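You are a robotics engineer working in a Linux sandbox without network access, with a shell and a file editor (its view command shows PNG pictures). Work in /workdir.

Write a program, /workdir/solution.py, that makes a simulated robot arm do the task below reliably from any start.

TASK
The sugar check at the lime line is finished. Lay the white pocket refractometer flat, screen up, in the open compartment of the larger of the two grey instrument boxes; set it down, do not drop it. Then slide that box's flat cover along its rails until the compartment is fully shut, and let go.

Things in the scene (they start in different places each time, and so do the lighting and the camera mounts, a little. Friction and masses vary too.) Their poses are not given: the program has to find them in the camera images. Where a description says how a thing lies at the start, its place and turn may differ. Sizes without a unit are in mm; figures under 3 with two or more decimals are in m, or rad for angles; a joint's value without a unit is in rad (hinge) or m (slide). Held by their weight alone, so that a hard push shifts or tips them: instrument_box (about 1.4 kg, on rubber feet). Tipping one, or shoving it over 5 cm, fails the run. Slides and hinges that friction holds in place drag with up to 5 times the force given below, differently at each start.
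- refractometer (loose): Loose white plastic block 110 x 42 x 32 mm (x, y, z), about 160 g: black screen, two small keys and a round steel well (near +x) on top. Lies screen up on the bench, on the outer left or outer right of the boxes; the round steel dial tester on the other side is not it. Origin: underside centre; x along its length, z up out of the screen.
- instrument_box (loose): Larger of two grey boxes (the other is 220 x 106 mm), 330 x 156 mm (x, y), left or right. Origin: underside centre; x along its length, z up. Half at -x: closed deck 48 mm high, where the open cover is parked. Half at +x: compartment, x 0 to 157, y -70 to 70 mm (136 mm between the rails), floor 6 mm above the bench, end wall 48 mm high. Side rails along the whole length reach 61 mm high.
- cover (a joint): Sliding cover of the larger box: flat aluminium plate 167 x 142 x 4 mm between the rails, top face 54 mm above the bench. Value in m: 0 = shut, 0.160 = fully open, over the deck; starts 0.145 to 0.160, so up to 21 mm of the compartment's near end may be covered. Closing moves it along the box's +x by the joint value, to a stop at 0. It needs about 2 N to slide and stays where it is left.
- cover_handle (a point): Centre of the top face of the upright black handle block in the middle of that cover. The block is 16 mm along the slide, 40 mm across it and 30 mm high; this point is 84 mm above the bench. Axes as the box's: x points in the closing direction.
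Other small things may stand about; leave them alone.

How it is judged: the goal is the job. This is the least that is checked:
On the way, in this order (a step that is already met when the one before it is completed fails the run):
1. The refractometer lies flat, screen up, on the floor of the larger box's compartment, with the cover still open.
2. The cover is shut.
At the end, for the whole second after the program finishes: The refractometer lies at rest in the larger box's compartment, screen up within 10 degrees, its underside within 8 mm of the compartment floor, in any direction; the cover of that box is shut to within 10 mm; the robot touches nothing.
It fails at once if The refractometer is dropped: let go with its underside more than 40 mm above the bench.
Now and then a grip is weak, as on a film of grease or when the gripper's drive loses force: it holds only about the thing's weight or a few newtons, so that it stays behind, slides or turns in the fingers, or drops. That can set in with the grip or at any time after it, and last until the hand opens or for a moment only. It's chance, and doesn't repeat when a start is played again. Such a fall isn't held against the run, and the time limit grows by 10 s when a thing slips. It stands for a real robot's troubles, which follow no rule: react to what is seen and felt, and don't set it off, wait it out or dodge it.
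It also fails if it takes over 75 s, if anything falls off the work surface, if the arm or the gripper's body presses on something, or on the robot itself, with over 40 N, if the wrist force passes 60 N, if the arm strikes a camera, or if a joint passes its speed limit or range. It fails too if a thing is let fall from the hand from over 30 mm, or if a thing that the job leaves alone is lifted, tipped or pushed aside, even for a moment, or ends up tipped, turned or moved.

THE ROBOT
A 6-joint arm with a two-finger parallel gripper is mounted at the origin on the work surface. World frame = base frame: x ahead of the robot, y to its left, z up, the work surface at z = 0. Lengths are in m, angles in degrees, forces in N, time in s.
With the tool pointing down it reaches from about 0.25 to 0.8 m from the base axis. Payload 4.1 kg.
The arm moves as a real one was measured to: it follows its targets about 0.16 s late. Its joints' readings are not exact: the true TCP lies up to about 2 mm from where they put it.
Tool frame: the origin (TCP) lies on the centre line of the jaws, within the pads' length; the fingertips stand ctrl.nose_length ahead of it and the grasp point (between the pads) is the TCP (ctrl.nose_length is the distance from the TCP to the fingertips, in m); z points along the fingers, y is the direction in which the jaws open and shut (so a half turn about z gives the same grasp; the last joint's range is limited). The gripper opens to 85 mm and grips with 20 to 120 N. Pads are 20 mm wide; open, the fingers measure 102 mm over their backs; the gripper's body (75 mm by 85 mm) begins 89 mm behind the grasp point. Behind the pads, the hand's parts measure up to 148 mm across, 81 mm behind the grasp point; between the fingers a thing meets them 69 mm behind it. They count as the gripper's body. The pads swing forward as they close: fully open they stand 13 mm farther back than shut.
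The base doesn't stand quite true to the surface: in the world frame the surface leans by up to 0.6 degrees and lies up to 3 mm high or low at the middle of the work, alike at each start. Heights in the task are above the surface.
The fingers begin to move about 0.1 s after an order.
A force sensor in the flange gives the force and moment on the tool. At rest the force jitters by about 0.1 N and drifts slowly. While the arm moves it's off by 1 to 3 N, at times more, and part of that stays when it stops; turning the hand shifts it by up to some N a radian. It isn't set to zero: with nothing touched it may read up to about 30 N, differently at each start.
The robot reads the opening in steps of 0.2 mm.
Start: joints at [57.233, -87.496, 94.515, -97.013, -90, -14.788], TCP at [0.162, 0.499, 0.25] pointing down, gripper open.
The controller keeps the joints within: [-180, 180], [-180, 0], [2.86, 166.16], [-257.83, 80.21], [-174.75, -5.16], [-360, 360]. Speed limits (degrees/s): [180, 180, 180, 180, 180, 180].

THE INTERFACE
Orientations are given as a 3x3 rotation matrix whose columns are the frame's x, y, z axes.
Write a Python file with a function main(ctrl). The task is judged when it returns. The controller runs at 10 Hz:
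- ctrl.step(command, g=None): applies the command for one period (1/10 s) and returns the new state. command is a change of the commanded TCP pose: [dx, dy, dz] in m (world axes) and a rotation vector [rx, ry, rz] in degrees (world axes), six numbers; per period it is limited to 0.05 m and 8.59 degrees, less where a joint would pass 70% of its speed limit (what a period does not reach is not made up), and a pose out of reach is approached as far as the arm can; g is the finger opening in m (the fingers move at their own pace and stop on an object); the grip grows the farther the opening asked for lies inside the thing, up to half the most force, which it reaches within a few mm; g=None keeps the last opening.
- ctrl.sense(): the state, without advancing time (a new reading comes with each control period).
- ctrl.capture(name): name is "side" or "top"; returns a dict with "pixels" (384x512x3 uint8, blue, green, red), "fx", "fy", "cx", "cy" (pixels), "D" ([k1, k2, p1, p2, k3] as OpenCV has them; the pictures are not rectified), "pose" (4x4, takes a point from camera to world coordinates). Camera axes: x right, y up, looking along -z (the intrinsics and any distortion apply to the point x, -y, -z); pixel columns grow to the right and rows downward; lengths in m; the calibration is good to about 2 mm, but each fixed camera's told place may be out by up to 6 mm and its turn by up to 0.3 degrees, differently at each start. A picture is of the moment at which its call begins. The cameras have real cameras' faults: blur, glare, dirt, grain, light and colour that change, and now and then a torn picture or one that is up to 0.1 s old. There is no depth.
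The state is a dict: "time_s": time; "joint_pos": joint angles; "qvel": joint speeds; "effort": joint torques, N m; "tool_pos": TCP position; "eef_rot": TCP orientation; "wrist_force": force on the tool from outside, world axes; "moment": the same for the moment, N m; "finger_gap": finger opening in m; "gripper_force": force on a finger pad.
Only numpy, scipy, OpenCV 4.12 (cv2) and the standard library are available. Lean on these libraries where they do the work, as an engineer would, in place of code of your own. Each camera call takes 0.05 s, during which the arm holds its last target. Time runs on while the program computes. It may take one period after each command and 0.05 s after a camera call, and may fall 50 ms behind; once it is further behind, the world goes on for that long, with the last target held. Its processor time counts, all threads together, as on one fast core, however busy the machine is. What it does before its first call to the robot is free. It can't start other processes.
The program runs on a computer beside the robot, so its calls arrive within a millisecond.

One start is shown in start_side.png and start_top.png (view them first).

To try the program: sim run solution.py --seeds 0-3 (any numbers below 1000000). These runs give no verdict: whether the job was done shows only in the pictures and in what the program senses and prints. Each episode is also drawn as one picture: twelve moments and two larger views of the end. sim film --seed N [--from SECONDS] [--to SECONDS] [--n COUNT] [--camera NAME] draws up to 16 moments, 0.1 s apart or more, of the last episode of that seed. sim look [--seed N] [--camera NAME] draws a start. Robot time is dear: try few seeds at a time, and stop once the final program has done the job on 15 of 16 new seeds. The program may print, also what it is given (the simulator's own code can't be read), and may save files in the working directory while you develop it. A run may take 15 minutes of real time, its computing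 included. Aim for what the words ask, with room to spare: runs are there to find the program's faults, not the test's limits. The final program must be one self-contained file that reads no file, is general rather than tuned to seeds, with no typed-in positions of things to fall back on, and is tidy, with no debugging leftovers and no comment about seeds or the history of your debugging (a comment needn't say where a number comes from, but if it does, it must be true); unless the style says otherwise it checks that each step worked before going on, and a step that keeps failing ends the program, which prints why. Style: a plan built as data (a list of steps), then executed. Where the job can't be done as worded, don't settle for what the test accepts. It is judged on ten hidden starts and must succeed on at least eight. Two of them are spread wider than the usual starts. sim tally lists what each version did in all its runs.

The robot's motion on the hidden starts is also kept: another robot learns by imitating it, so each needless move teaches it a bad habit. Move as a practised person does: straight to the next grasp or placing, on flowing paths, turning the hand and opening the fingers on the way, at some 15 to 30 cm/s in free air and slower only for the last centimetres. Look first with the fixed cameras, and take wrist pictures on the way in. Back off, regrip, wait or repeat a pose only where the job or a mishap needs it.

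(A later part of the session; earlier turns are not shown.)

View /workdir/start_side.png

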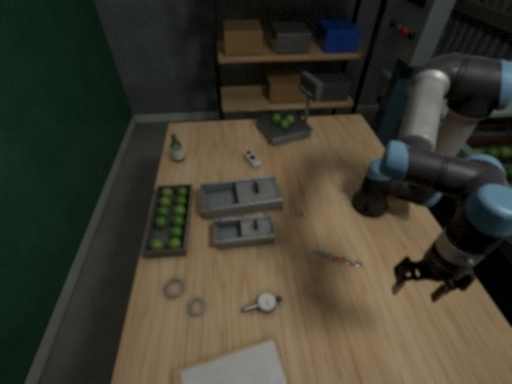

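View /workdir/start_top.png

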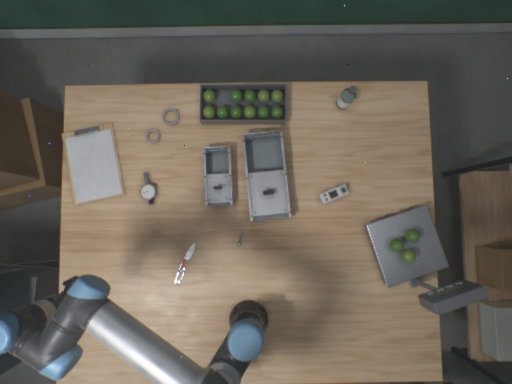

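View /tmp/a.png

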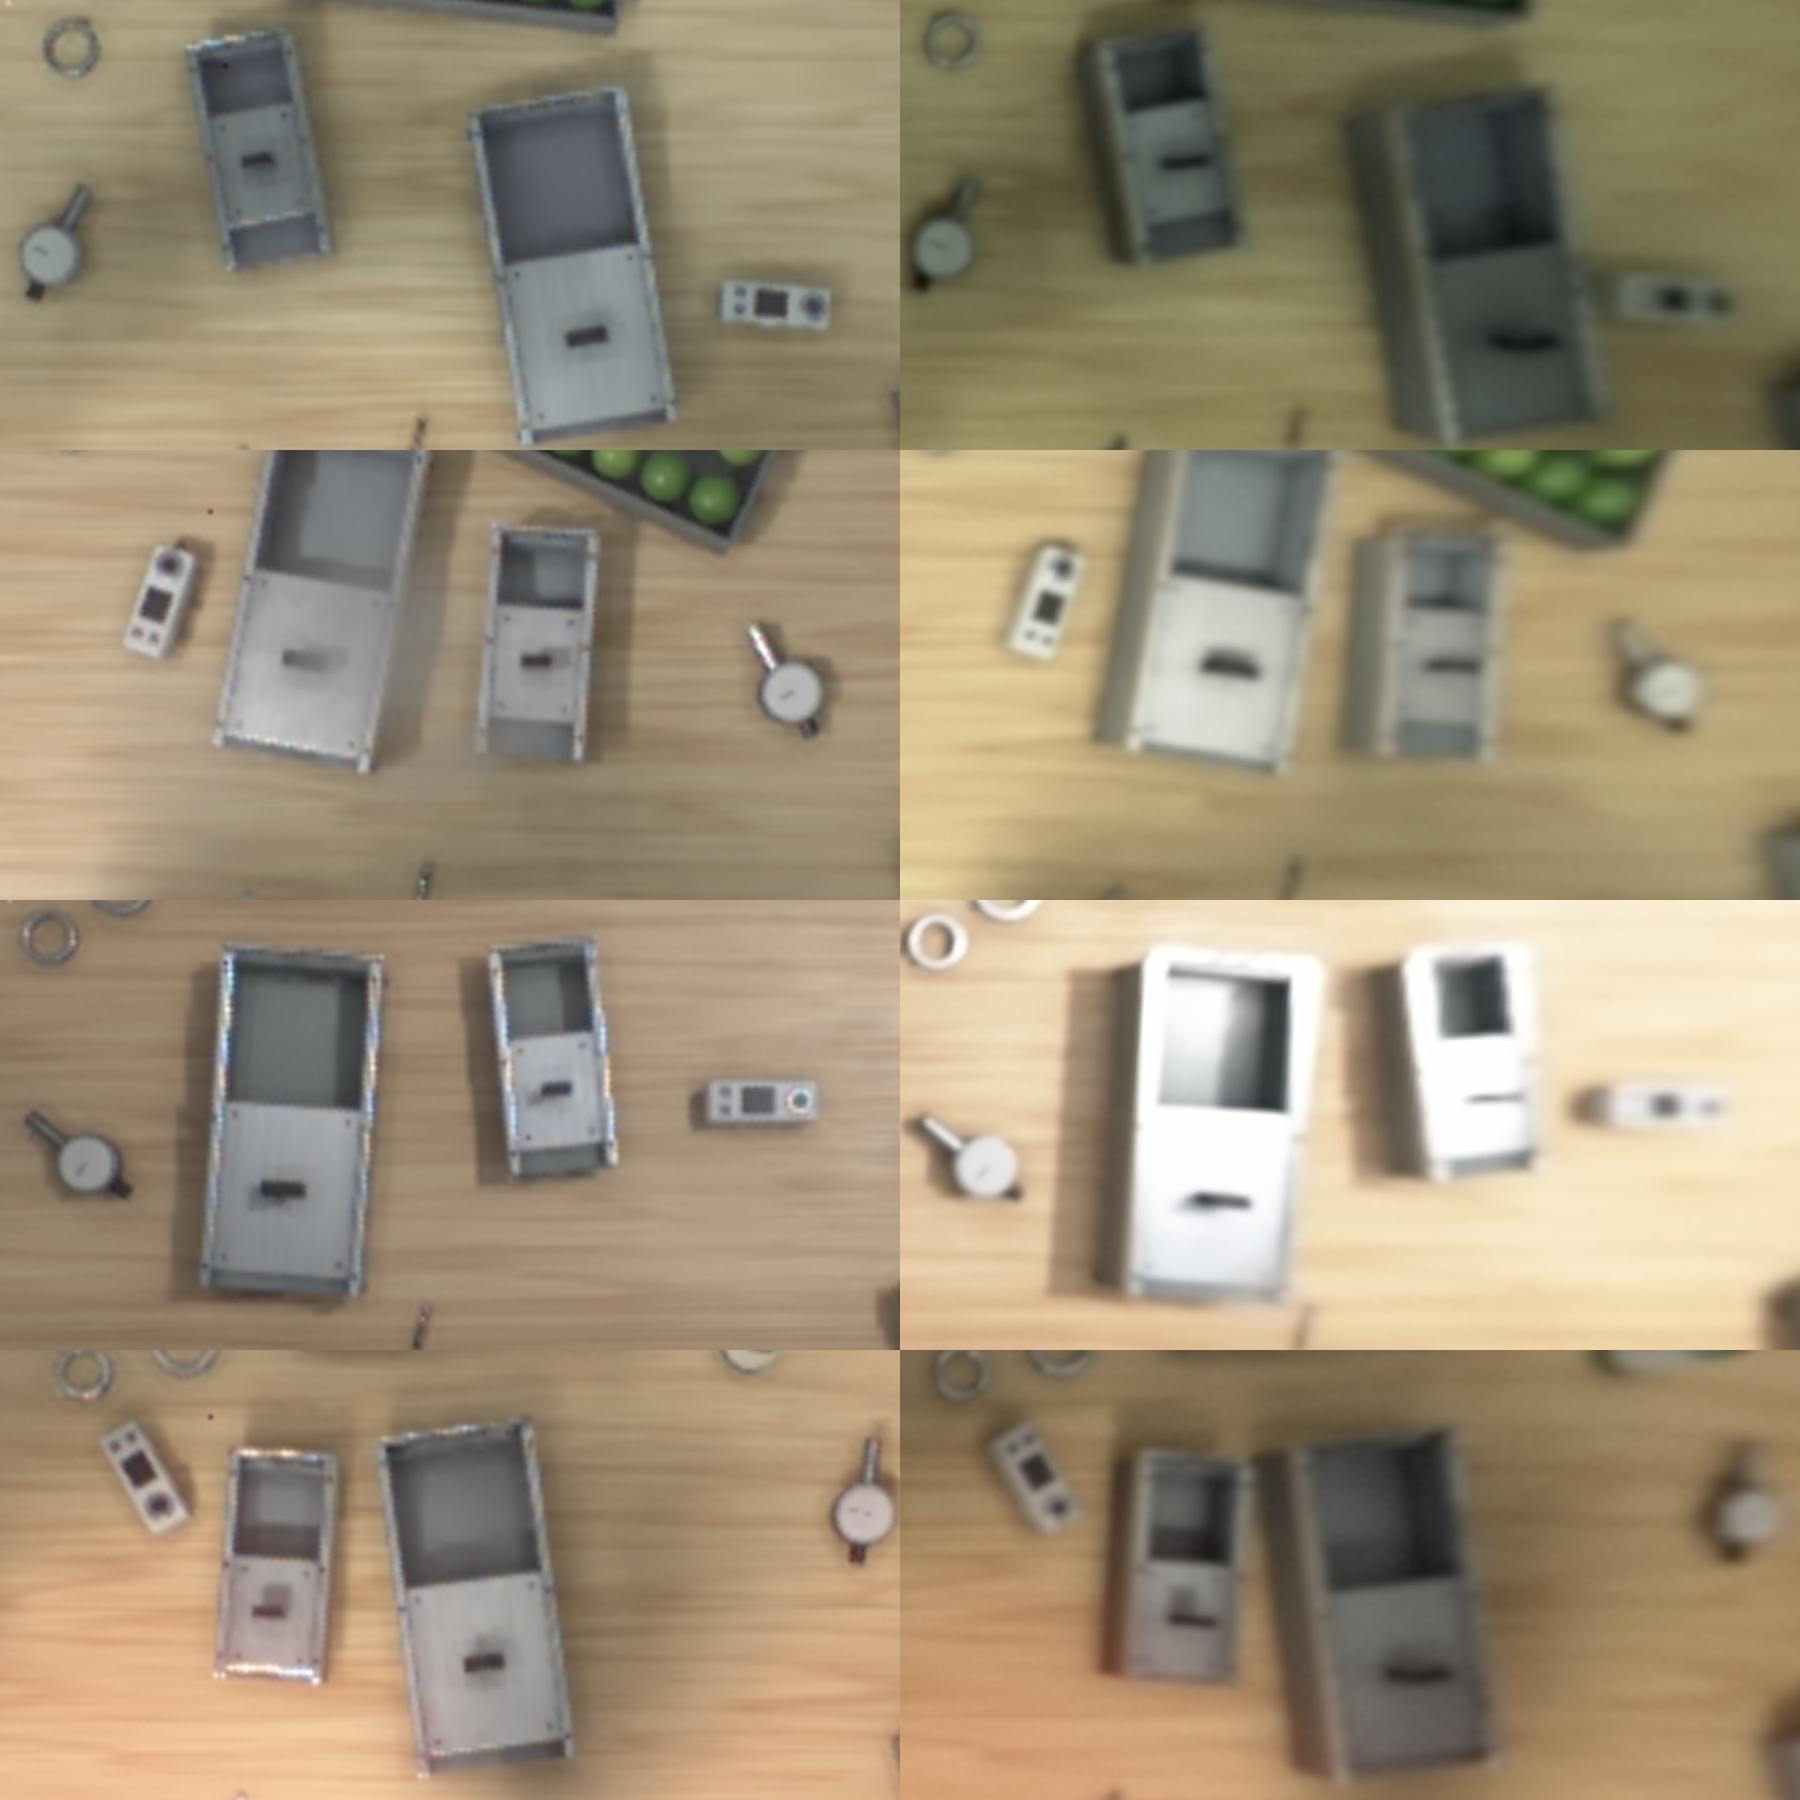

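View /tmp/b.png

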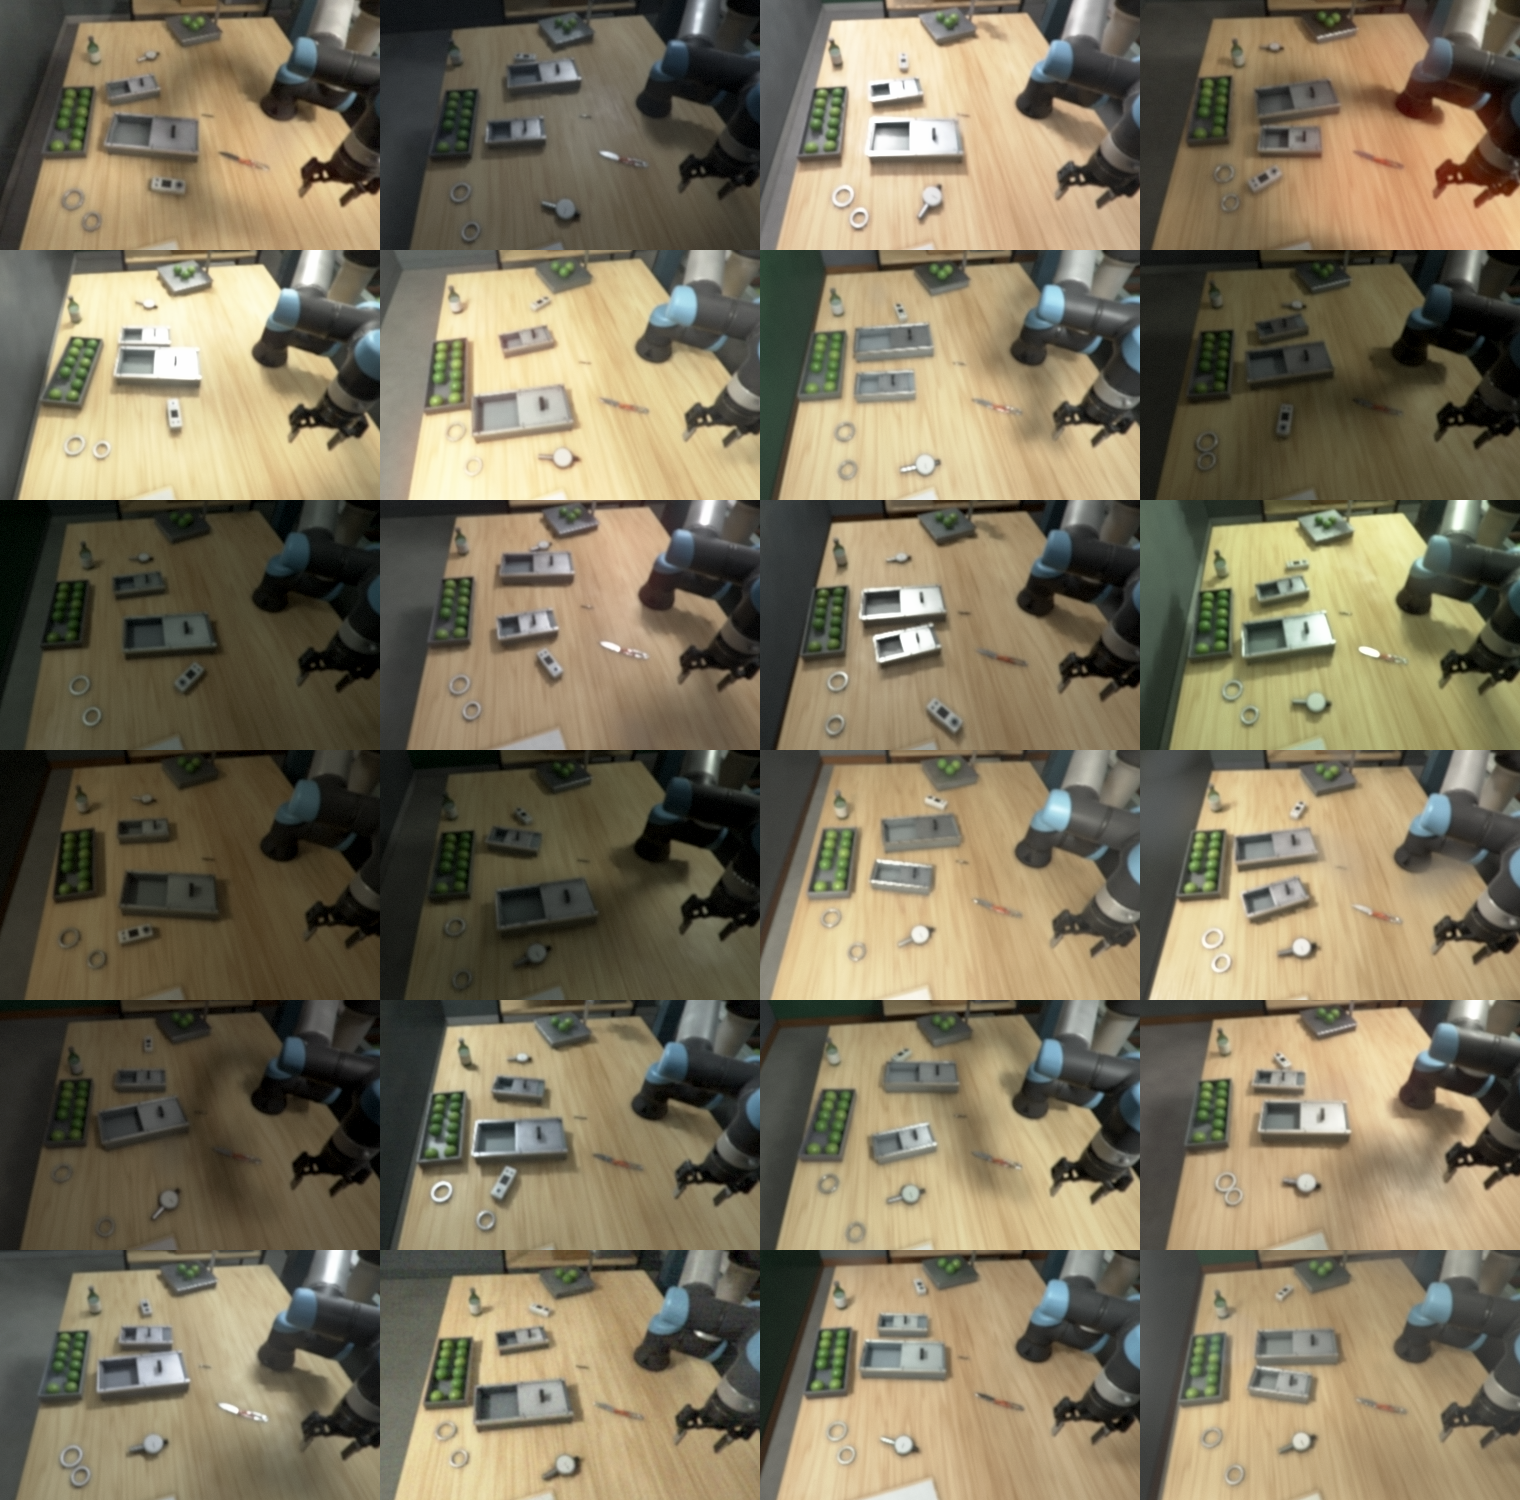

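```bash
cd /workdir; ls data/*.pkl; cat > vis.py <<'E'
import cv2
import numpy as np
from scipy.optimize import approx_fprime, least_squares
from scipy.spatial.transform import Rotation

MM = 1e-3

def frame(pos, yaw=0.0):
    T = np.eye(4)
    T[:3, :3] = Rotation.from_euler("z", yaw).as_matrix()
    T[:3, 3] = pos
    return T

def apply(T, pts):
    return np.asarray(pts) @ T[:3, :3].T + T[:3, 3]

def flat(x0, x1, y0, y1, z):
    return np.array([[x0, y0, z], [x1, y0, z], [x1, y1, z], [x0, y1, z]]) * MM

def walls(x0, x1, y0, y1, z0, z1):
    lo, hi = flat(x0, x1, y0, y1, z0), flat(x0, x1, y0, y1, z1)
    return [np.array([lo[i - 1], lo[i], hi[i], hi[i - 1]]) for i in range(4)]

def disc(x, r, z):
    a = np.linspace(0, 2 * np.pi, 12, endpoint=False)
    return np.column_stack([x + r * np.cos(a), r * np.sin(a), np.full(12, z)]) * MM

def box_faces(opening):
    q = opening / MM
    h = 82.5 - q
    outer = walls(-165, 165, -78, 78, 0, 61)[1::2] + walls(-165, 165, -78, 78, 0, 48)[::2]
    inner = walls(0, 157, -68, 68, 6, 61)[1::2] + walls(0, 157, -68, 68, 6, 48)[::2]
    return ([[flat(0, 157, -70, 70, 6)]] + [[w[::-1]] for w in inner]
            + [[flat(-165, 0, -70, 70, 48)], [flat(157, 165, -70, 70, 48)], [flat(h - 83.5, h + 83.5, -68, 68, 54)]]
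            + [[w] for w in outer]
            + [[flat(-165, 165, -78, -68, 61), flat(-165, 165, 68, 78, 61)],
               walls(h - 8, h + 8, -20, 20, 54, 84) + [flat(h - 8, h + 8, -20, 20, 84)]])

METER_FACES = [[w] for w in walls(-55, 55, -21, 21, 0, 32)] + [
    [flat(-55, 55, -21, 21, 32)], [flat(-20, 13, -14, 14, 32)],
    [flat(-41, -31, 4, 13, 32), flat(-41, -31, -13, -4, 32)], [disc(38, 14, 32)], [disc(38, 8, 32)]]

class View:
    def __init__(self, shot):
        K = np.array([[shot["fx"], 0, shot["cx"]], [0, shot["fy"], shot["cy"]], [0, 0, 1]])
        self.pixels = cv2.undistort(shot["pixels"], K, np.asarray(shot["D"])).astype(np.float32)
        self.eye = shot["pose"][:3, 3]
        self.P = K @ np.diag([1, -1, -1]) @ np.linalg.inv(shot["pose"])[:3]
        b, g, r = cv2.split(np.log(self.pixels + 12))
        self.features = np.dstack([(b + g + r) / 3, 2 * ((r + g) / 2 - b)])

    def project(self, pts):
        p = pts @ self.P[:, :3].T + self.P[:, 3]
        return p[..., :2] / p[..., 2:]

    def rectify(self, image, T, size, res):
        """Resample onto the xy plane of frame T, centred on its origin."""
        w, h = size
        grid = np.array([[res, 0, -res * (w - 1) / 2], [0, res, -res * (h - 1) / 2], [0, 0, 0], [0, 0, 1]])
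        return cv2.warpPerspective(image, self.P @ T @ grid, size, flags=cv2.INTER_LINEAR | cv2.WARP_INVERSE_MAP, borderMode=cv2.BORDER_REPLICATE)

def paint(patches, half, res, base):
    n = np.round(np.array(half) * 2 / (res / MM)).astype(int)
    img = np.full((n[1] * 4, n[0] * 4), base, np.float32)
    for poly, v in patches:
        p = poly[:, :2] / res * 4 + (n * 4 - 1) / 2
        cv2.fillConvexPoly(img, np.round(p * 16).astype(np.int32), v, shift=4)
    return cv2.GaussianBlur(cv2.resize(img, tuple(n), interpolation=cv2.INTER_AREA), (0, 0), 0.8)

def search(view, layers, z, res, step, centre=(0.5, 0), radius=0.6, keep=3):
    n = int(2 * radius / res)
    hits = []
    for yaw in np.radians(np.arange(0, 180, step)):
        T = frame([*centre, z], yaw)
        planes = [view.rectify(im, T, (n, n), res) for im, _ in layers]
        for turn in (0, 1):
            score = np.mean([cv2.matchTemplate(p, np.ascontiguousarray(t[::-1, ::-1]) if turn else t, cv2.TM_CCOEFF_NORMED) for p, (_, t) in zip(planes, layers)], 0)
            mid = (np.array(score.shape[::-1]) - 1) / 2
            _, best, _, at = cv2.minMaxLoc(score)
            hits.append((best, apply(T, [*(at - mid) * res, 0]), yaw + turn * np.pi))
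    out = []
    for h in sorted(hits, key=lambda h: -h[0]):
        if all(np.linalg.norm(h[1] - o[1]) > 0.05 for o in out):
            out.append(h)
    return out[:keep]

def box_layers(view):
    res = 0.006
    body = flat(-165, 165, -78, 78, 0)
    chroma = paint([(body, 0)], (186, 99), res, 1)
    lum = paint([(body, 1), (flat(12, 157, -68, 68, 0), 0.5), (flat(-78, -62, -20, 20, 0), 0)], (186, 99), res, 1)
    f = cv2.GaussianBlur(view.features, (0, 0), 0.8)
    return [(f[..., 1].copy(), chroma), (f[..., 0].copy(), lum)]

def meter_layers(view):
    res = 0.0035
    top = METER_FACES[4:]
    t = paint([(p, v) for g, v in zip(top, (1, 0.1, 0.5, 0.55, 0.4)) for p in g], (63, 28), res, 0.55)
    return [(view.pixels[..., 0].copy(), t)]

SS = 4
class Window:
    def __init__(self, view, groups, margin, blur):
        self.view, self.blur = view, blur
        pts = view.project(np.vstack([p for g in groups for p in g]))
        self.lo = np.maximum(np.floor(pts.min(0)).astype(int) - margin, 0)
        hi = np.minimum(np.ceil(pts.max(0)).astype(int) + margin + 1, view.pixels.shape[1::-1])
        self.size = hi - self.lo
        mask = np.zeros(self.size[::-1], np.uint8)
        cv2.fillConvexPoly(mask, cv2.convexHull(np.round(pts - self.lo).astype(np.int32)), 1)
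        self.mask = cv2.dilate(mask, cv2.getStructuringElement(cv2.MORPH_ELLIPSE, (2 * margin + 1,) * 2)) > 0
        self.data = view.features[self.lo[1]:hi[1], self.lo[0]:hi[0]][self.mask]

    def residual(self, groups):
        labels = np.zeros(self.size[::-1] * SS, np.uint8)
        for k, g in enumerate(groups, 1):
            for poly in g:
                p = (self.view.project(poly) - self.lo + 0.5) * SS - 0.5
                if cv2.contourArea(p.astype(np.float32), True) < 0:
                    cv2.fillConvexPoly(labels, np.round(p * 16).astype(np.int32), k, shift=4)
        n = len(groups) + 1
        h, w = labels.shape
        cell = (np.arange(h)[:, None] // SS) * (w // SS) + np.arange(w) // SS
        cover = np.bincount((cell * n + labels).ravel(), minlength=h * w // SS**2 * n).reshape(h // SS, w // SS, n).astype(np.float32) / SS**2
        A = cv2.GaussianBlur(cover, (0, 0), self.blur)[self.mask]
        mean = self.data.mean(0)
        colours = np.linalg.solve(A.T @ A + 0.02 * np.eye(n), A.T @ (self.data - mean))
        self.colours = colours + mean
        return (self.data - mean - A @ colours).ravel()

def fit(views, model, p0, steps, margin=4):
    p0, steps = np.array(p0, float), np.array(steps)
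    wins = [Window(v, model(p0), margin, v.blur) for v in views]
    def f(u):
        m = model(p0 + u * steps)
        return np.concatenate([w.residual(m) for w in wins]).astype(float)
    def jac(u):
        return np.column_stack([(f(u + e) - f(u - e)) / 2 for e in np.eye(len(u))])
    r = least_squares(f, np.zeros(len(p0)), jac, loss="soft_l1", f_scale=0.1, max_nfev=8, ftol=2e-3, x_scale=5)
    total = sum(((w.data - w.data.mean(0)) ** 2).sum() for w in wins)
    return p0 + r.x * steps, 1 - (r.fun ** 2).sum() / total

def placed(T, groups):
    return [[apply(T, p) for p in g] for g in groups]
def box_model(p):
    return placed(frame([p[0], p[1], 0], p[2]), box_faces(p[3]))
def meter_model(p):
    return placed(frame([p[0], p[1], 0], p[2]), METER_FACES)
E
cat > t1.py <<'E'
from vis import *
import pickle,glob,time
cv2.setNumThreads(1)
ds=[pickle.load(open(f,'rb')) for f in sorted(glob.glob('data/c*.pkl'))]
n0=len(ds)
for s in range(108,124):
    ds.append({'top':[dict(ds[0]['top'][0],pixels=cv2.imread('data/look_%d_top.png'%s))]})
np.set_printoptions(precision=1,suppress=True,linewidth=200)
crops=[];bc=[]
for d in ds:
    t=time.time();v=View(d['top'][0]);v.blur=.8
    b=search(v,box_layers(v),.055,.006,6);t1=time.time()
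    m=search(v,meter_layers(v),.032,.0035,12);t2=time.time()
    pb,sb=fit([v],box_model,[*b[0][1][:2],b[0][2],.152],[MM,MM,.008,MM]);t3=time.time()
    pm,sm=fit([v],meter_model,[*m[0][1][:2],m[0][2]],[MM,MM,.02],3);t4=time.time()
    U=np.array([1e3,1e3,57.3,1e3])
    print(['%.2f'%h[0] for h in b],['%.2f'%h[0] for h in m],pb*U,'%.2f'%sb,pm*U[:3],'%.2f'%sm,'t %.2f %.2f %.2f %.2f'%(t1-t,t2-t1,t3-t2,t4-t3))
    crops.append(v.rectify(v.pixels,frame([*pm[:2],.032],pm[2]),(300,160),.0005))
    bc.append(v.rectify(v.pixels,frame([*pb[:2],.056],pb[2]),(400,200),.001))
    if 'side' in d:
        w=View(d['side'][0]);w.blur=1.2
        p2,s2=fit([w],box_model,pb,[MM,MM,.008,MM]);p3,s3=fit([w],meter_model,pm,[MM,MM,.02],3)
        print('     side',(p2-pb)*U,'%.2f'%s2,(p3-pm)*U[:3],'%.2f'%s3)
def sheet(c,k):
    c=c+[np.mean(c,0)]; c+= [c[0]*0]*(-len(c)%k)
    return cv2.vconcat([cv2.hconcat(c[i:i+k]) for i in range(0,len(c),k)])
cv2.imwrite('/tmp/a.png',cv2.vconcat([sheet(crops,4),sheet(bc,3)]).astype('u1'))
cv2.imwrite('/tmp/b.png',cv2.vconcat([cv2.resize(np.mean(crops,0),(1200,640)),cv2.resize(np.mean(bc,0),(1200,600))]).astype('u1'))
E
OMP_NUM_THREADS=1 python3 t1.py
```

View /tmp/a.png

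View /tmp/b.png

```text
data/c1799213920743.pkl
data/c1799213920901.pkl
data/c1799214133609.pkl
data/c1799214133797.pkl
data/c1799214133837.pkl
data/c1799214134061.pkl
data/c1799214137846.pkl
data/c1799214137923.pkl
data/c1799214137940.pkl
data/c1799214138370.pkl
['0.85', '0.53', '0.51'] ['0.86', '0.67', '0.59'] [ 483.7 -120.4    9.4  155. ] 0.87 [ 447.  -326.6  265.1] 0.92 t 0.10 0.06 0.06 0.01
     side [ 5.3 -8.6  1.7  1.3] 0.85 [ 4.2 -2.1  0.2] 0.38
['0.75', '0.55', '0.44'] ['0.84', '0.64', '0.63'] [608.  124.6 349.7 158.4] 0.75 [600.5 294.2 341.7] 0.82 t 0.09 0.06 0.06 0.02
     side [0.3 5.3 0.5 0.9] 0.84 [-3.6  2.  -1.6] 0.89
['0.71', '0.45', '0.45'] ['0.60', '0.60', '0.56'] [525.1 155.6 355.9 148.2] 0.74 [ 558.6 -108.7  227.4] 0.29 t 0.08 0.06 0.06 0.01
     side [-2.2 -4.7  1.1  1.3] 0.83 [-1.2 24.  -5.7] 0.69
['0.82', '0.56', '0.50'] ['0.69', '0.65', '0.64'] [503.1 -25.    7.7 150.3] 0.80 [629.3 311.7 209.8] 0.85 t 0.09 0.06 0.07 0.01
     side [-3.3 -3.7  1.3  1.1] 0.79 [-3.6 -4.2  0.3] 0.87
['0.76', '0.50', '0.45'] ['0.85', '0.63', '0.63'] [543.2 128.6 350.3 158.6] 0.79 [504.1 324.9 168.9] 0.82 t 0.09 0.06 0.07 0.01
     side [ 4.6 12.   0.6 -1.3] 0.85 [2.5 7.7 1.4] 0.87
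['0.71', '0.55', '0.52'] ['0.81', '0.66', '0.64'] [ 464.9 -219.1    1.9  156.2] 0.81 [ 533.3 -389.   345.3] 0.85 t 0.09 0.06 0.10 0.01
     side [ 2.6 -0.4 -0.9 -1.1] 0.89 [-0.5 -0.7 -5.1] 0.21
['0.74', '0.45', '0.44'] ['0.81', '0.63', '0.62'] [486.   44.8 352.6 151.4] 0.77 [448.6 264.6 268.5] 0.84 t 0.09 0.06 0.09 0.01
     side [-0.9  5.7 -0.9 -5.1] 0.84 [-0.5 -1.4  0.2] 0.87
['0.78', '0.48', '0.43'] ['0.85', '0.62', '0.58'] [ 579.9 -111.4   -0.8  154.8] 0.74 [ 533.5 -328.   281.2] 0.88 t 0.08 0.08 0.07 0.01
     side [ 0.9  2.4  0.4 -1. ] 0.89 [ 1.8 -0.2 -2.5] 0.64
['0.64', '0.47', '0.47'] ['0.91', '0.68', '0.63'] [594.6 241.5  -0.2 145.8] 0.75 [ 447.2 -364.2  213.7] 0.89 t 0.09 0.06 0.11 0.01
     side [-7.7 -7.2  0.3  4.1] 0.84 [ -8.  -13.6   2.8] 0.90
['0.79', '0.45', '0.45'] ['0.78', '0.64', '0.62'] [527.7  28.9   4.7 153.4] 0.77 [560.6 265.   77.4] 0.89 t 0.09 0.06 0.04 0.02
     side [ 4.8 14.1 -0.2 -0.8] 0.87 [ 4.4  8.3 -0.4] 0.90
['0.70', '0.50', '0.45'] ['0.68', '0.67', '0.63'] [489.  110.6  -1.3 147.2] 0.79 [438.8 276.8  39.5] 0.82 t 0.09 0.06 0.10 0.01
['0.76', '0.62', '0.49'] ['0.81', '0.62', '0.59'] [ 492.7 -222.3   -1.6  149.2] 0.85 [474.2 268.  119.8] 0.84 t 0.10 0.06 0.08 0.01
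['0.76', '0.46', '0.43'] ['0.89', '0.61', '0.61'] [544.2 -26.3   0.1 155.3] 0.74 [453.4 412.2 132. ] 0.89 t 0.08 0.06 0.06 0.01
['0.84', '0.56', '0.52'] ['0.75', '0.65', '0.63'] [561.  129.7   4.2 158.5] 0.83 [ 476.8 -298.6  184.3] 0.80 t 0.08 0.06 0.07 0.01
['0.71', '0.54', '0.49'] ['0.86', '0.68', '0.56'] [495.3 170.9 352.3 160.1] 0.67 [620.6 310.7 191.7] 0.88 t 0.09 0.06 0.12 0.01
['0.86', '0.57', '0.52'] ['0.80', '0.65', '0.62'] [519.6 204.7   3.3 160.7] 0.89 [ 560.1 -304.4  297.8] 0.79 t 0.08 0.06 0.08 0.01
['0.74', '0.49', '0.43'] ['0.79', '0.61', '0.56'] [ 475.4 -124.3    4.6  149. ] 0.73 [ 378.9 -345.8  324.4] 0.82 t 0.09 0.06 0.05 0.01
['0.66', '0.49', '0.45'] ['0.78', '0.63', '0.62'] [567.8 -63.    8.5 151.4] 0.66 [ 466.4 -331.2  245.2] 0.83 t 0.08 0.06 0.10 0.02
['0.74', '0.57', '0.48'] ['0.79', '0.66', '0.64'] [544.6  47.4  10.4 155.3] 0.80 [ 495.  -497.5   86.6] 0.82 t 0.08 0.06 0.07 0.01
['0.73', '0.49', '0.45'] ['0.78', '0.64', '0.61'] [549.3 107.7  -1.9 151.6] 0.78 [610.2 267.8  60. ] 0.83 t 0.09 0.06 0.06 0.01
['0.74', '0.58', '0.49'] ['0.74', '0.65', '0.60'] [ 453.7 -198.   353.7  157.5] 0.81 [ 534.9 -380.3  222. ] 0.81 t 0.09 0.07 0.05 0.01
['0.84', '0.51', '0.49'] ['0.76', '0.65', '0.64'] [484.   94.5 354.1 151.2] 0.84 [ 554.3 -283.7  298.3] 0.82 t 0.09 0.06 0.04 0.02
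['0.77', '0.47', '0.43'] ['0.76', '0.65', '0.61'] [585.2  51.5   4.3 151.9] 0.79 [ 558.7 -382.    99.5] 0.81 t 0.08 0.06 0.05 0.01
['0.73', '0.50', '0.47'] ['0.84', '0.65', '0.58'] [565.2 171.6   2.9 153.4] 0.71 [ 461.8 -397.9  147.9] 0.83 t 0.09 0.06 0.06 0.01
['0.64', '0.48', '0.44'] ['0.75', '0.66', '0.65'] [585.9  42.9 355.1 158.4] 0.79 [ 490.9 -487.3  101.3] 0.79 t 0.08 0.06 0.09 0.02
['0.67', '0.46', '0.43'] ['0.77', '0.62', '0.61'] [478.3 -79.4 354.4 150.6] 0.69 [ 493.2 -488.8   50.6] 0.81 t 0.09 0.07 0.05 0.03
```

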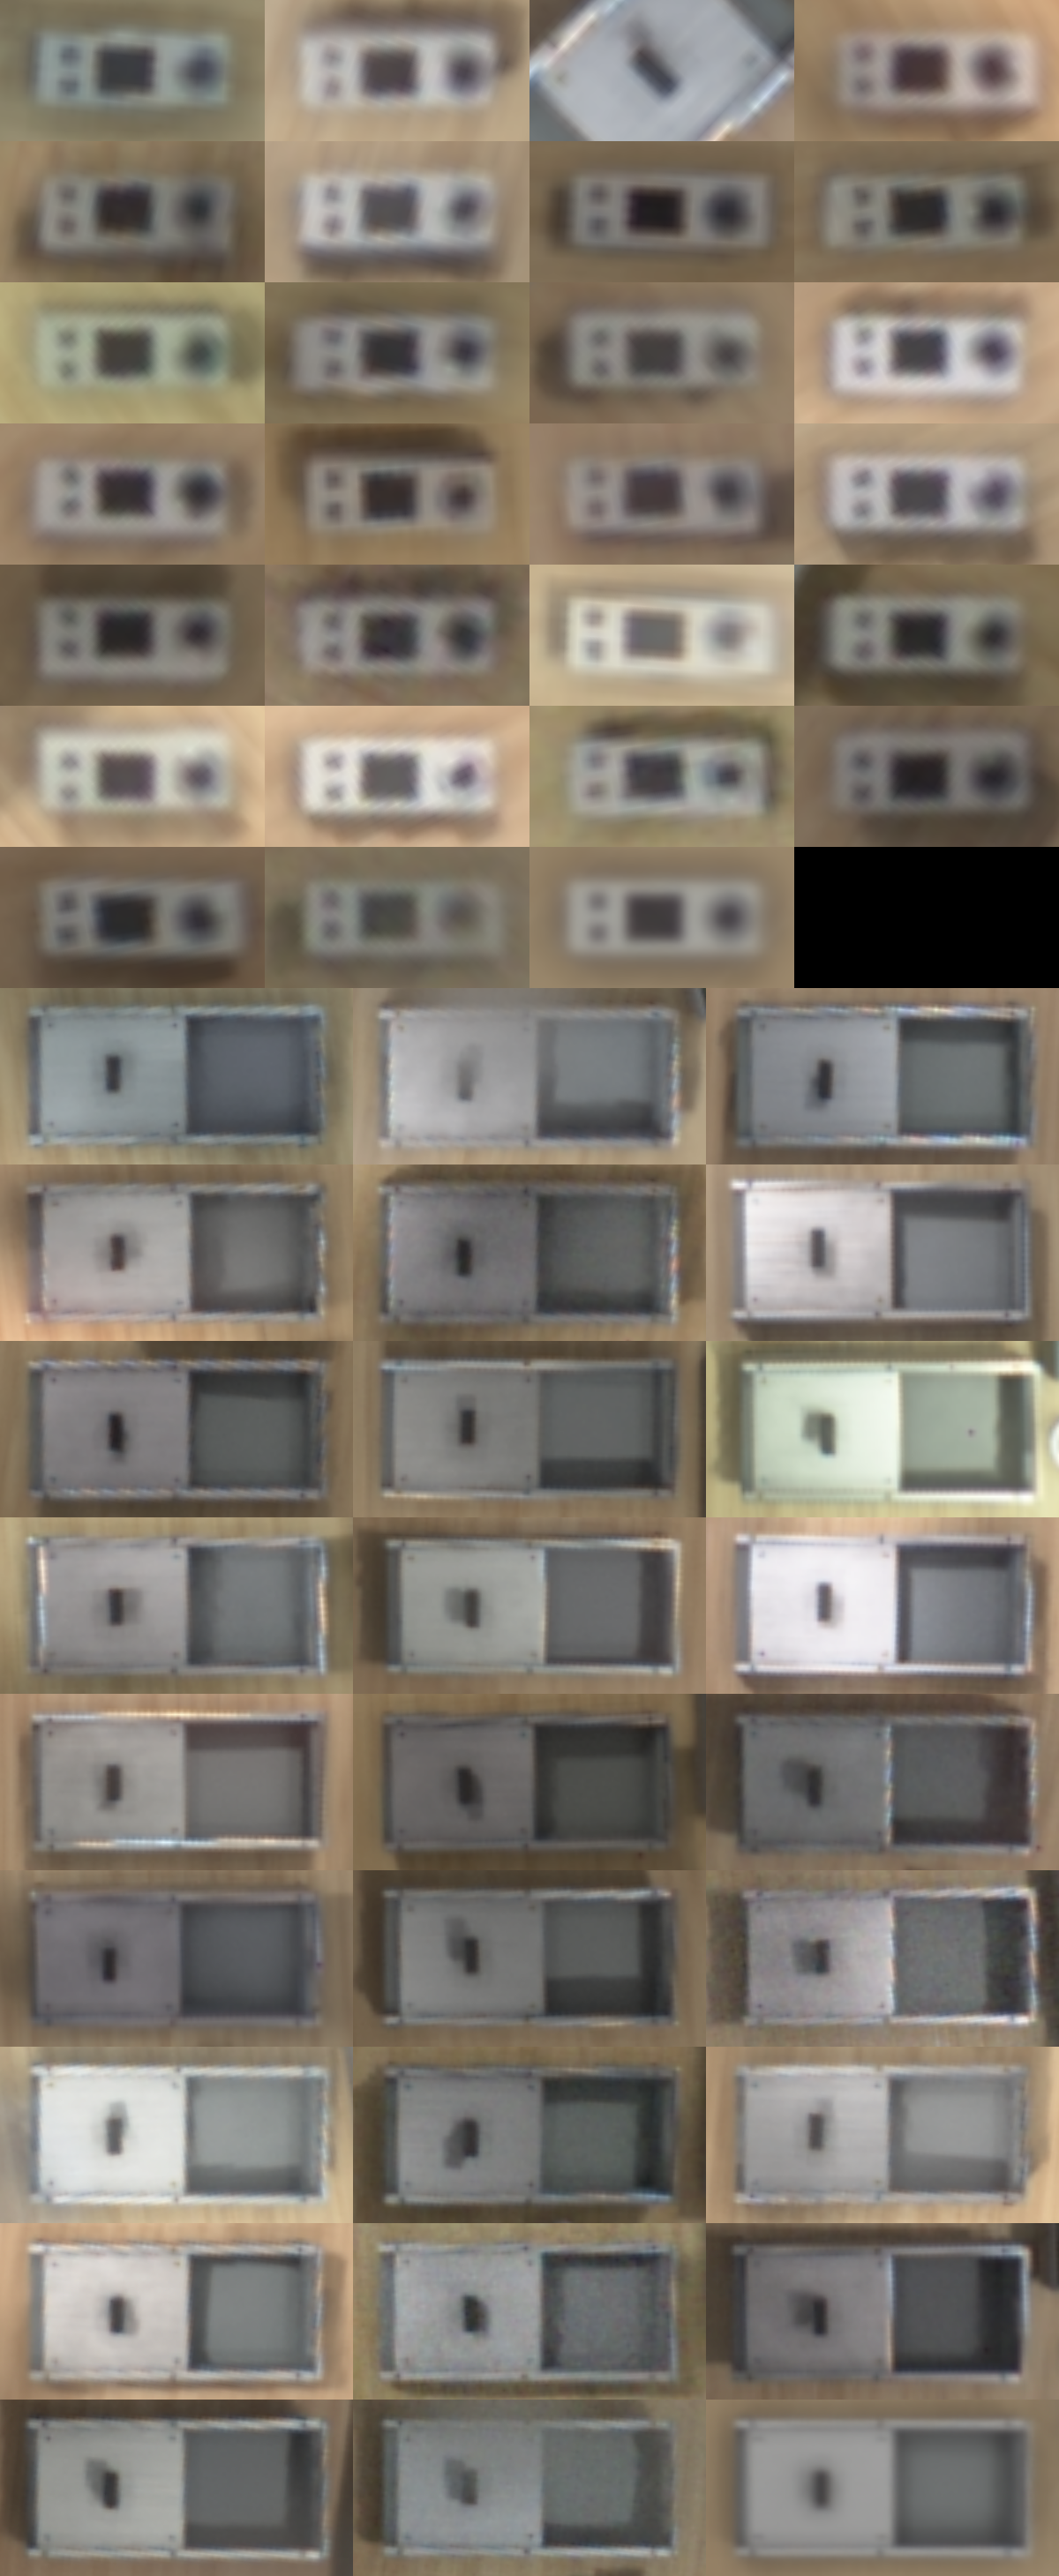

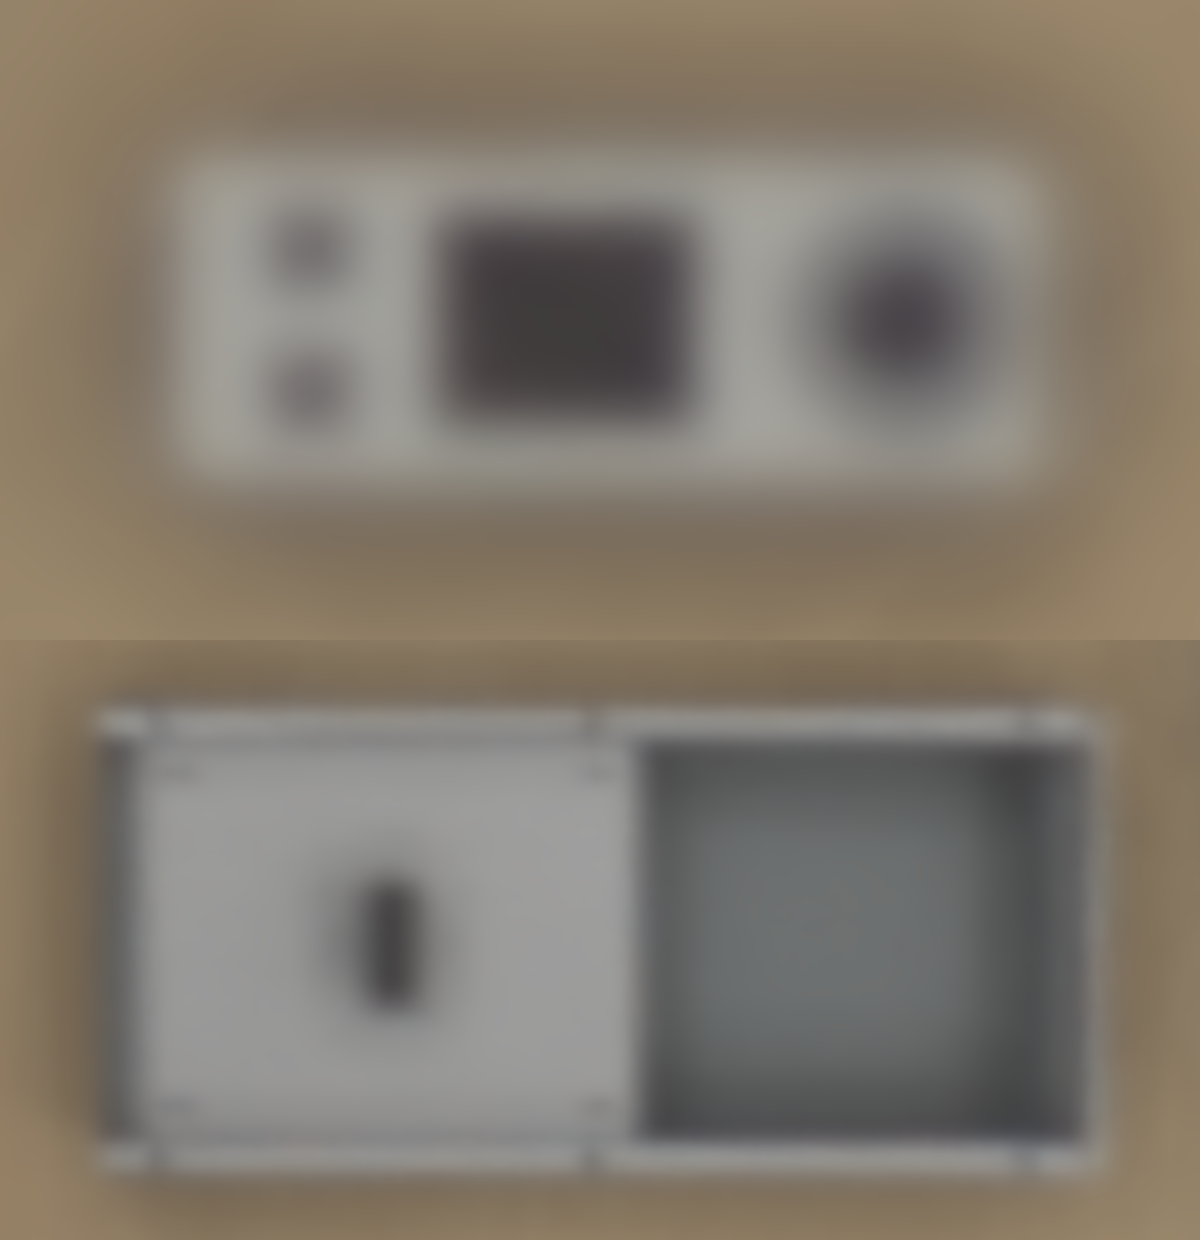

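```bash
cd /workdir; cat > solution.py <<'E'
"""Lay the refractometer in the larger instrument box, then slide the box's cover shut.

The scene is measured with the two fixed cameras, a plan (a list of steps) is built from it and
then executed. Each step checks its own outcome. After a mishap the arm looks again and a new
plan is built from what it sees. Lengths are in m and angles in rad unless marked otherwise.
"""
from dataclasses import dataclass
from typing import Callable, Optional

import cv2
import numpy as np
from scipy.optimize import least_squares
from scipy.spatial.transform import Rotation, Slerp

MM = 1e-3
UP = np.array([0.0, 0.0, 1.0])
PERIOD = 0.1

METER_WIDTH, METER_HEIGHT = 0.042, 0.032
FLOOR_Z, COVER_Z, RAIL_Z, HANDLE_Z = 0.006, 0.054, 0.061, 0.084
COMPARTMENT_END, COMPARTMENT_HALF_WIDTH = 0.157, 0.068
SHUT_HANDLE_X, SHUT_EDGE_X = 0.0825, 0.166

GRASP_Z = 0.024
GAP_APPROACH, GAP_GRIP, GAP_RELEASE, GAP_PUSH = 0.070, 0.034, 0.060, 0.008
FAST, NEAR, SLOW, CREEP = 0.28, 0.15, 0.06, 0.02
ACCELERATION, TURN_RATE = 0.7, np.radians(75)


class Mishap(Exception):
    """A step did not work; looking again and replanning may help."""


# ---------------------------------------------------------------- geometry

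def frame(pos, yaw=0.0):
    T = np.eye(4)
    T[:3, :3] = Rotation.from_euler("z", yaw).as_matrix()
    T[:3, 3] = pos
    return T


def apply(T, points):
    return np.asarray(points) @ T[:3, :3].T + T[:3, 3]


def flat(x0, x1, y0, y1, z):
    """Upward-facing rectangle; arguments in mm."""
    return np.array([[x0, y0, z], [x1, y0, z], [x1, y1, z], [x0, y1, z]]) * MM


def walls(x0, x1, y0, y1, z0, z1):
    """The outward-facing -x, -y, +x and +y sides of a block; arguments in mm."""
    low, high = flat(x0, x1, y0, y1, z0), flat(x0, x1, y0, y1, z1)
    return [np.array([low[i - 1], low[i], high[i], high[i - 1]]) for i in range(4)]


def disc(x, radius, z):
    """Upward-facing disc on the x axis; arguments in mm."""
    a = np.linspace(0, 2 * np.pi, 12, endpoint=False)
    return np.column_stack([x + radius * np.cos(a), radius * np.sin(a), np.full(12, z)]) * MM


def box_patches(opening):
    h = (SHUT_HANDLE_X - opening) / MM
    outer = walls(-165, 165, -78, 78, 0, 61)[1::2] + walls(-165, 165, -78, 78, 0, 48)[::2]
    inner = walls(0, 157, -68, 68, 6, 61)[1::2] + walls(0, 157, -68, 68, 6, 48)[::2]
    return [[flat(0, 157, -70, 70, 6)],
            *[[wall[::-1]] for wall in inner],
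            [flat(-165, 0, -70, 70, 48)],
            [flat(157, 165, -70, 70, 48)],
            [flat(h - 83.5, h + 83.5, -68, 68, 54)],
            *[[wall] for wall in outer],
            [flat(-165, 165, -78, -68, 61), flat(-165, 165, 68, 78, 61)],
            walls(h - 8, h + 8, -20, 20, 54, 84) + [flat(h - 8, h + 8, -20, 20, 84)]]


METER_TOP = [[flat(-55, 55, -21, 21, 32)],
             [flat(-21, 12, -13, 13, 32)],
             [flat(-41, -32, 5, 13, 32), flat(-41, -32, -13, -5, 32)],
             [disc(37.5, 14, 32)],
             [disc(37.5, 8, 32)]]
METER_PATCHES = [[wall] for wall in walls(-55, 55, -21, 21, 0, 32)] + METER_TOP


def placed(T, patches):
    return [[apply(T, polygon) for polygon in patch] for patch in patches]


def box_model(p):
    return placed(frame([p[0], p[1], 0], p[2]), box_patches(p[3]))


def meter_model(p):
    return placed(frame([p[0], p[1], 0], p[2]), METER_PATCHES)

#VISION

# ---------------------------------------------------------------- motion

def hand_down(yaw, near):
    """Hand pointing down with its x axis along +-yaw, whichever is the lesser turn from near."""
    options = [Rotation.from_euler("xz", [np.pi, yaw + half]) for half in (0, np.pi)]
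    return min(options, key=lambda r: (r * near.inv()).magnitude())


@dataclass
class Via:
    pos: np.ndarray
    rot: Rotation
    speed: float
    gap: Optional[float] = None
    blend: float = 0.0


def trajectory(pos, rot, vias, start_speed=0.0, end_speed=0.0):
    corners = np.array([pos] + [via.pos for via in vias])
    lengths = np.maximum(np.linalg.norm(np.diff(corners, axis=0), axis=1), 1e-6)
    knots = np.r_[0, np.cumsum(lengths)]
    rots = Rotation.concatenate([rot] + [via.rot for via in vias])
    s = np.linspace(0, knots[-1], int(knots[-1] / MM) + 3)

    def line(at):
        return np.column_stack([np.interp(at, knots, c) for c in corners.T])

    path = line(s)
    for i, via in enumerate(vias[:-1], 1):
        r = min(via.blend, lengths[i - 1] - (min(vias[i - 2].blend, lengths[i - 1] / 2) if i > 1 else 0),
                lengths[i] - min(vias[i].blend, lengths[i] / 2))
        inside = np.abs(s - knots[i]) < r
        u = ((s[inside] - knots[i] + r) / (2 * max(r, 1e-9)))[:, None]
        a, b = line([knots[i] - r, knots[i] + r])
        path[inside] = (1 - u) ** 2 * a + 2 * u * (1 - u) * corners[i] + u ** 2 * b

    leg = np.clip(np.searchsorted(knots, s) - 1, 0, len(vias) - 1)
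    turns = np.maximum((rots[1:] * rots[:-1].inv()).magnitude(), 1e-6)
    speed = np.minimum([via.speed for via in vias], TURN_RATE * lengths / turns)[leg]
    speed[0], speed[-1] = start_speed, end_speed
    ds = np.maximum(np.linalg.norm(np.diff(path, axis=0), axis=1), 1e-9)
    room = 2 * ACCELERATION * np.r_[0, np.cumsum(ds)]
    speed = np.sqrt(np.maximum(np.minimum(np.minimum.accumulate(speed ** 2 - room) + room,
                               np.minimum.accumulate((speed ** 2 + room)[::-1])[::-1] - room), 0))
    t = np.r_[0, np.cumsum(2 * ds / (speed[1:] + speed[:-1]))]
    ticks = np.linspace(0, t[-1], int(np.ceil(t[-1] / PERIOD)) + 1)[1:]
    at = np.interp(ticks, t, s)
    positions = np.column_stack([np.interp(at, s, c) for c in path.T])
    legs = np.clip(np.searchsorted(knots, at) - 1, 0, len(vias) - 1)
    return zip(positions, Slerp(knots, rots)(at), [vias[i].gap for i in legs])


class Arm:
    def __init__(self, ctrl):
        self.ctrl = ctrl
        self.state = ctrl.sense()
        self.pos = np.array(self.state["tool_pos"])
        self.rot = Rotation.from_matrix(self.state["eef_rot"])

    def step(self, pos=None, rot=None, gap=None):
        pos = self.pos if pos is None else pos
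        rot = self.rot if rot is None else rot
        turn = (rot * self.rot.inv()).as_rotvec(degrees=True)
        self.state = self.ctrl.step(np.r_[pos - self.pos, turn], gap)
        self.pos, self.rot = pos, rot

    def go(self, vias, **k):
        for p in trajectory(self.pos, self.rot, vias, **k):
            self.step(*p)

    def feel(self, d, limit, thr):
        f0 = self.state["wrist_force"]
        for _ in range(int(limit / CREEP / PERIOD)):
            self.step(self.pos + d * CREEP * PERIOD)
            if (f0 - self.state["wrist_force"]) @ d > thr:
                self.step(self.state["tool_pos"].copy())
                return


def main(ctrl):
    top, side = View(ctrl.capture("top")), View(ctrl.capture("side"))
    top.blur, side.blur = .8, 1.2
    b = search(top, box_layers(top), .055, .006, 6)
    m = search(top, meter_layers(top), .032, .0035, 12, keep=5)
    pb, sb = fit([top], box_model, [*b[0][1][:2], b[0][2], .152], [MM, MM, .008, MM])
    pm, sm = max((fit([top], meter_model, [*h[1][:2], h[2]], [MM, MM, .02], 3) for h in m), key=lambda r: r[1])
    p2, s2 = fit([side], box_model, pb, [MM, MM, .008, MM])
    off = (p2 - pb)[:2] * [.5, .15]
    print(pb, pm, off)
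    box = frame([*(pb[:2] + off), 0], pb[2]); q = pb[3]
    g = np.array([*(pm[:2] + off), GRASP_Z])
    arm = Arm(ctrl)
    r = hand_down(pm[2], arm.rot)
    arm.go([Via(g + .11 * UP, r, FAST, GAP_APPROACH, .05), Via(g + .02 * UP, r, NEAR), Via(g, r, SLOW)])
    arm.step()
    for _ in range(7): arm.step(gap=GAP_GRIP)
    r2 = hand_down(pb[2], r)
    t = apply(box, [(SHUT_EDGE_X - q + COMPARTMENT_END) / 2, 0, FLOOR_Z + GRASP_Z])
    arm.go([Via(g + .11 * UP, r, FAST, None, .04), Via(t + .105 * UP, r2, FAST, None, .04), Via(t + .012 * UP, r2, NEAR)], end_speed=CREEP)
    arm.feel(-UP, .03, 4)
    for _ in range(3): arm.step()
    for _ in range(4): arm.step(gap=GAP_RELEASE)
    h = apply(box, [SHUT_HANDLE_X - q - .032, 0, .083]); ex = box[:3, 0]
    arm.go([Via(t + .1 * UP, r2, FAST, None, .04), Via(h + .047 * UP, r2, FAST, GAP_PUSH, .025), Via(h, r2, NEAR)])
    ctrl.capture("top"), ctrl.capture("side")
    arm.go([Via(h + .02 * ex, r2, SLOW), Via(h + q * ex, r2, NEAR)], end_speed=CREEP)
    arm.feel(ex, .03, 6)
    for _ in range(3): arm.step()
    arm.go([Via(arm.pos - .012 * ex, r2, NEAR, None, .01), Via(arm.pos - .03 * ex + .09 * UP, r2, FAST)])
    arm.step()
    ctrl.capture("top"), ctrl.capture("side")
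E
python3 - <<'E'
v=open('vis.py').read()
v=v[v.index('class View'):v.index('def placed')]
s=open('solution.py').read().replace('#VISION',v)
open('proto.py','w').write(s)
E
cat > wrap.txt <<'E'

_main = main
def main(ctrl):
    import pickle, os, time
    log = {'steps': [], 'shots': []}
    class W:
        nose_length = ctrl.nose_length
        def sense(self): return ctrl.sense()
        def step(self, c, g=None):
            s = ctrl.step(c, g); log['steps'].append((np.array(c), g, s)); return s
        def capture(self, n):
            c = ctrl.capture(n); log['shots'].append((n, ctrl.sense(), c)); return c
    try:
        _main(W())
    finally:
        name = 'logs/%06d.pkl' % (int(abs(log['shots'][0][2]['pose'][:3, 3].sum()) * 1e7) % 1000000)
        pickle.dump(log, open(name, 'wb')); print(name)
E
cat > show.py <<'E'
import pickle,sys,numpy as np
np.set_printoptions(precision=1,suppress=True,linewidth=200,floatmode='fixed')
L=pickle.load(open(sys.argv[1],'rb'));a=float(sys.argv[2]) if len(sys.argv)>2 else 0;b=float(sys.argv[3]) if len(sys.argv)>3 else 99
p=L['shots'][0][1]['tool_pos'].copy();f0=L['shots'][0][1]['wrist_force'];m0=L['shots'][0][1]['moment']
for c,g,s in L['steps']:
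    p+=c[:3]
    if a<=s['time_s']<=b: print('%.2f'%s['time_s'],p*1e3,s['tool_pos']*1e3,'F',s['wrist_force']-f0,'M',(s['moment']-m0)*100,g,'%.1f %.1f'%(s['finger_gap']*1e3,s['gripper_force']))
E
mkdir -p logs; cat proto.py wrap.txt > dev.py; sim run dev.py --seeds 0 | tee /tmp/o; python3 show.py $(grep -o 'logs/.*pkl' /tmp/o)
```

```text
seed 0: stopped at 0.10 s: the program stopped with an error, or used up its computing time (0.1 s)
  peaks (forces smoothed over 0.04 s; joint_speed as a share of its limit): {'wrist_N': 0.01, 'joint_speed': 0.0}
  printed:
    Traceback (most recent call last):
      File "/workdir/dev.py", line 323, in main
        _main(W())
        ~~~~~^^^^^
      File "/workdir/dev.py", line 282, in main
        m = search(top, meter_layers(top), .032, .0035, 12, keep=5)
                        ~~~~~~~~~~~~^^^^^
      File "/workdir/dev.py", line 151, in meter_layers
        top = METER_FACES[4:]
              ^^^^^^^^^^^
    NameError: name 'METER_FACES' is not defined. Did you mean: 'METER_PATCHES'?
    logs/753514.pkl
1 run
```

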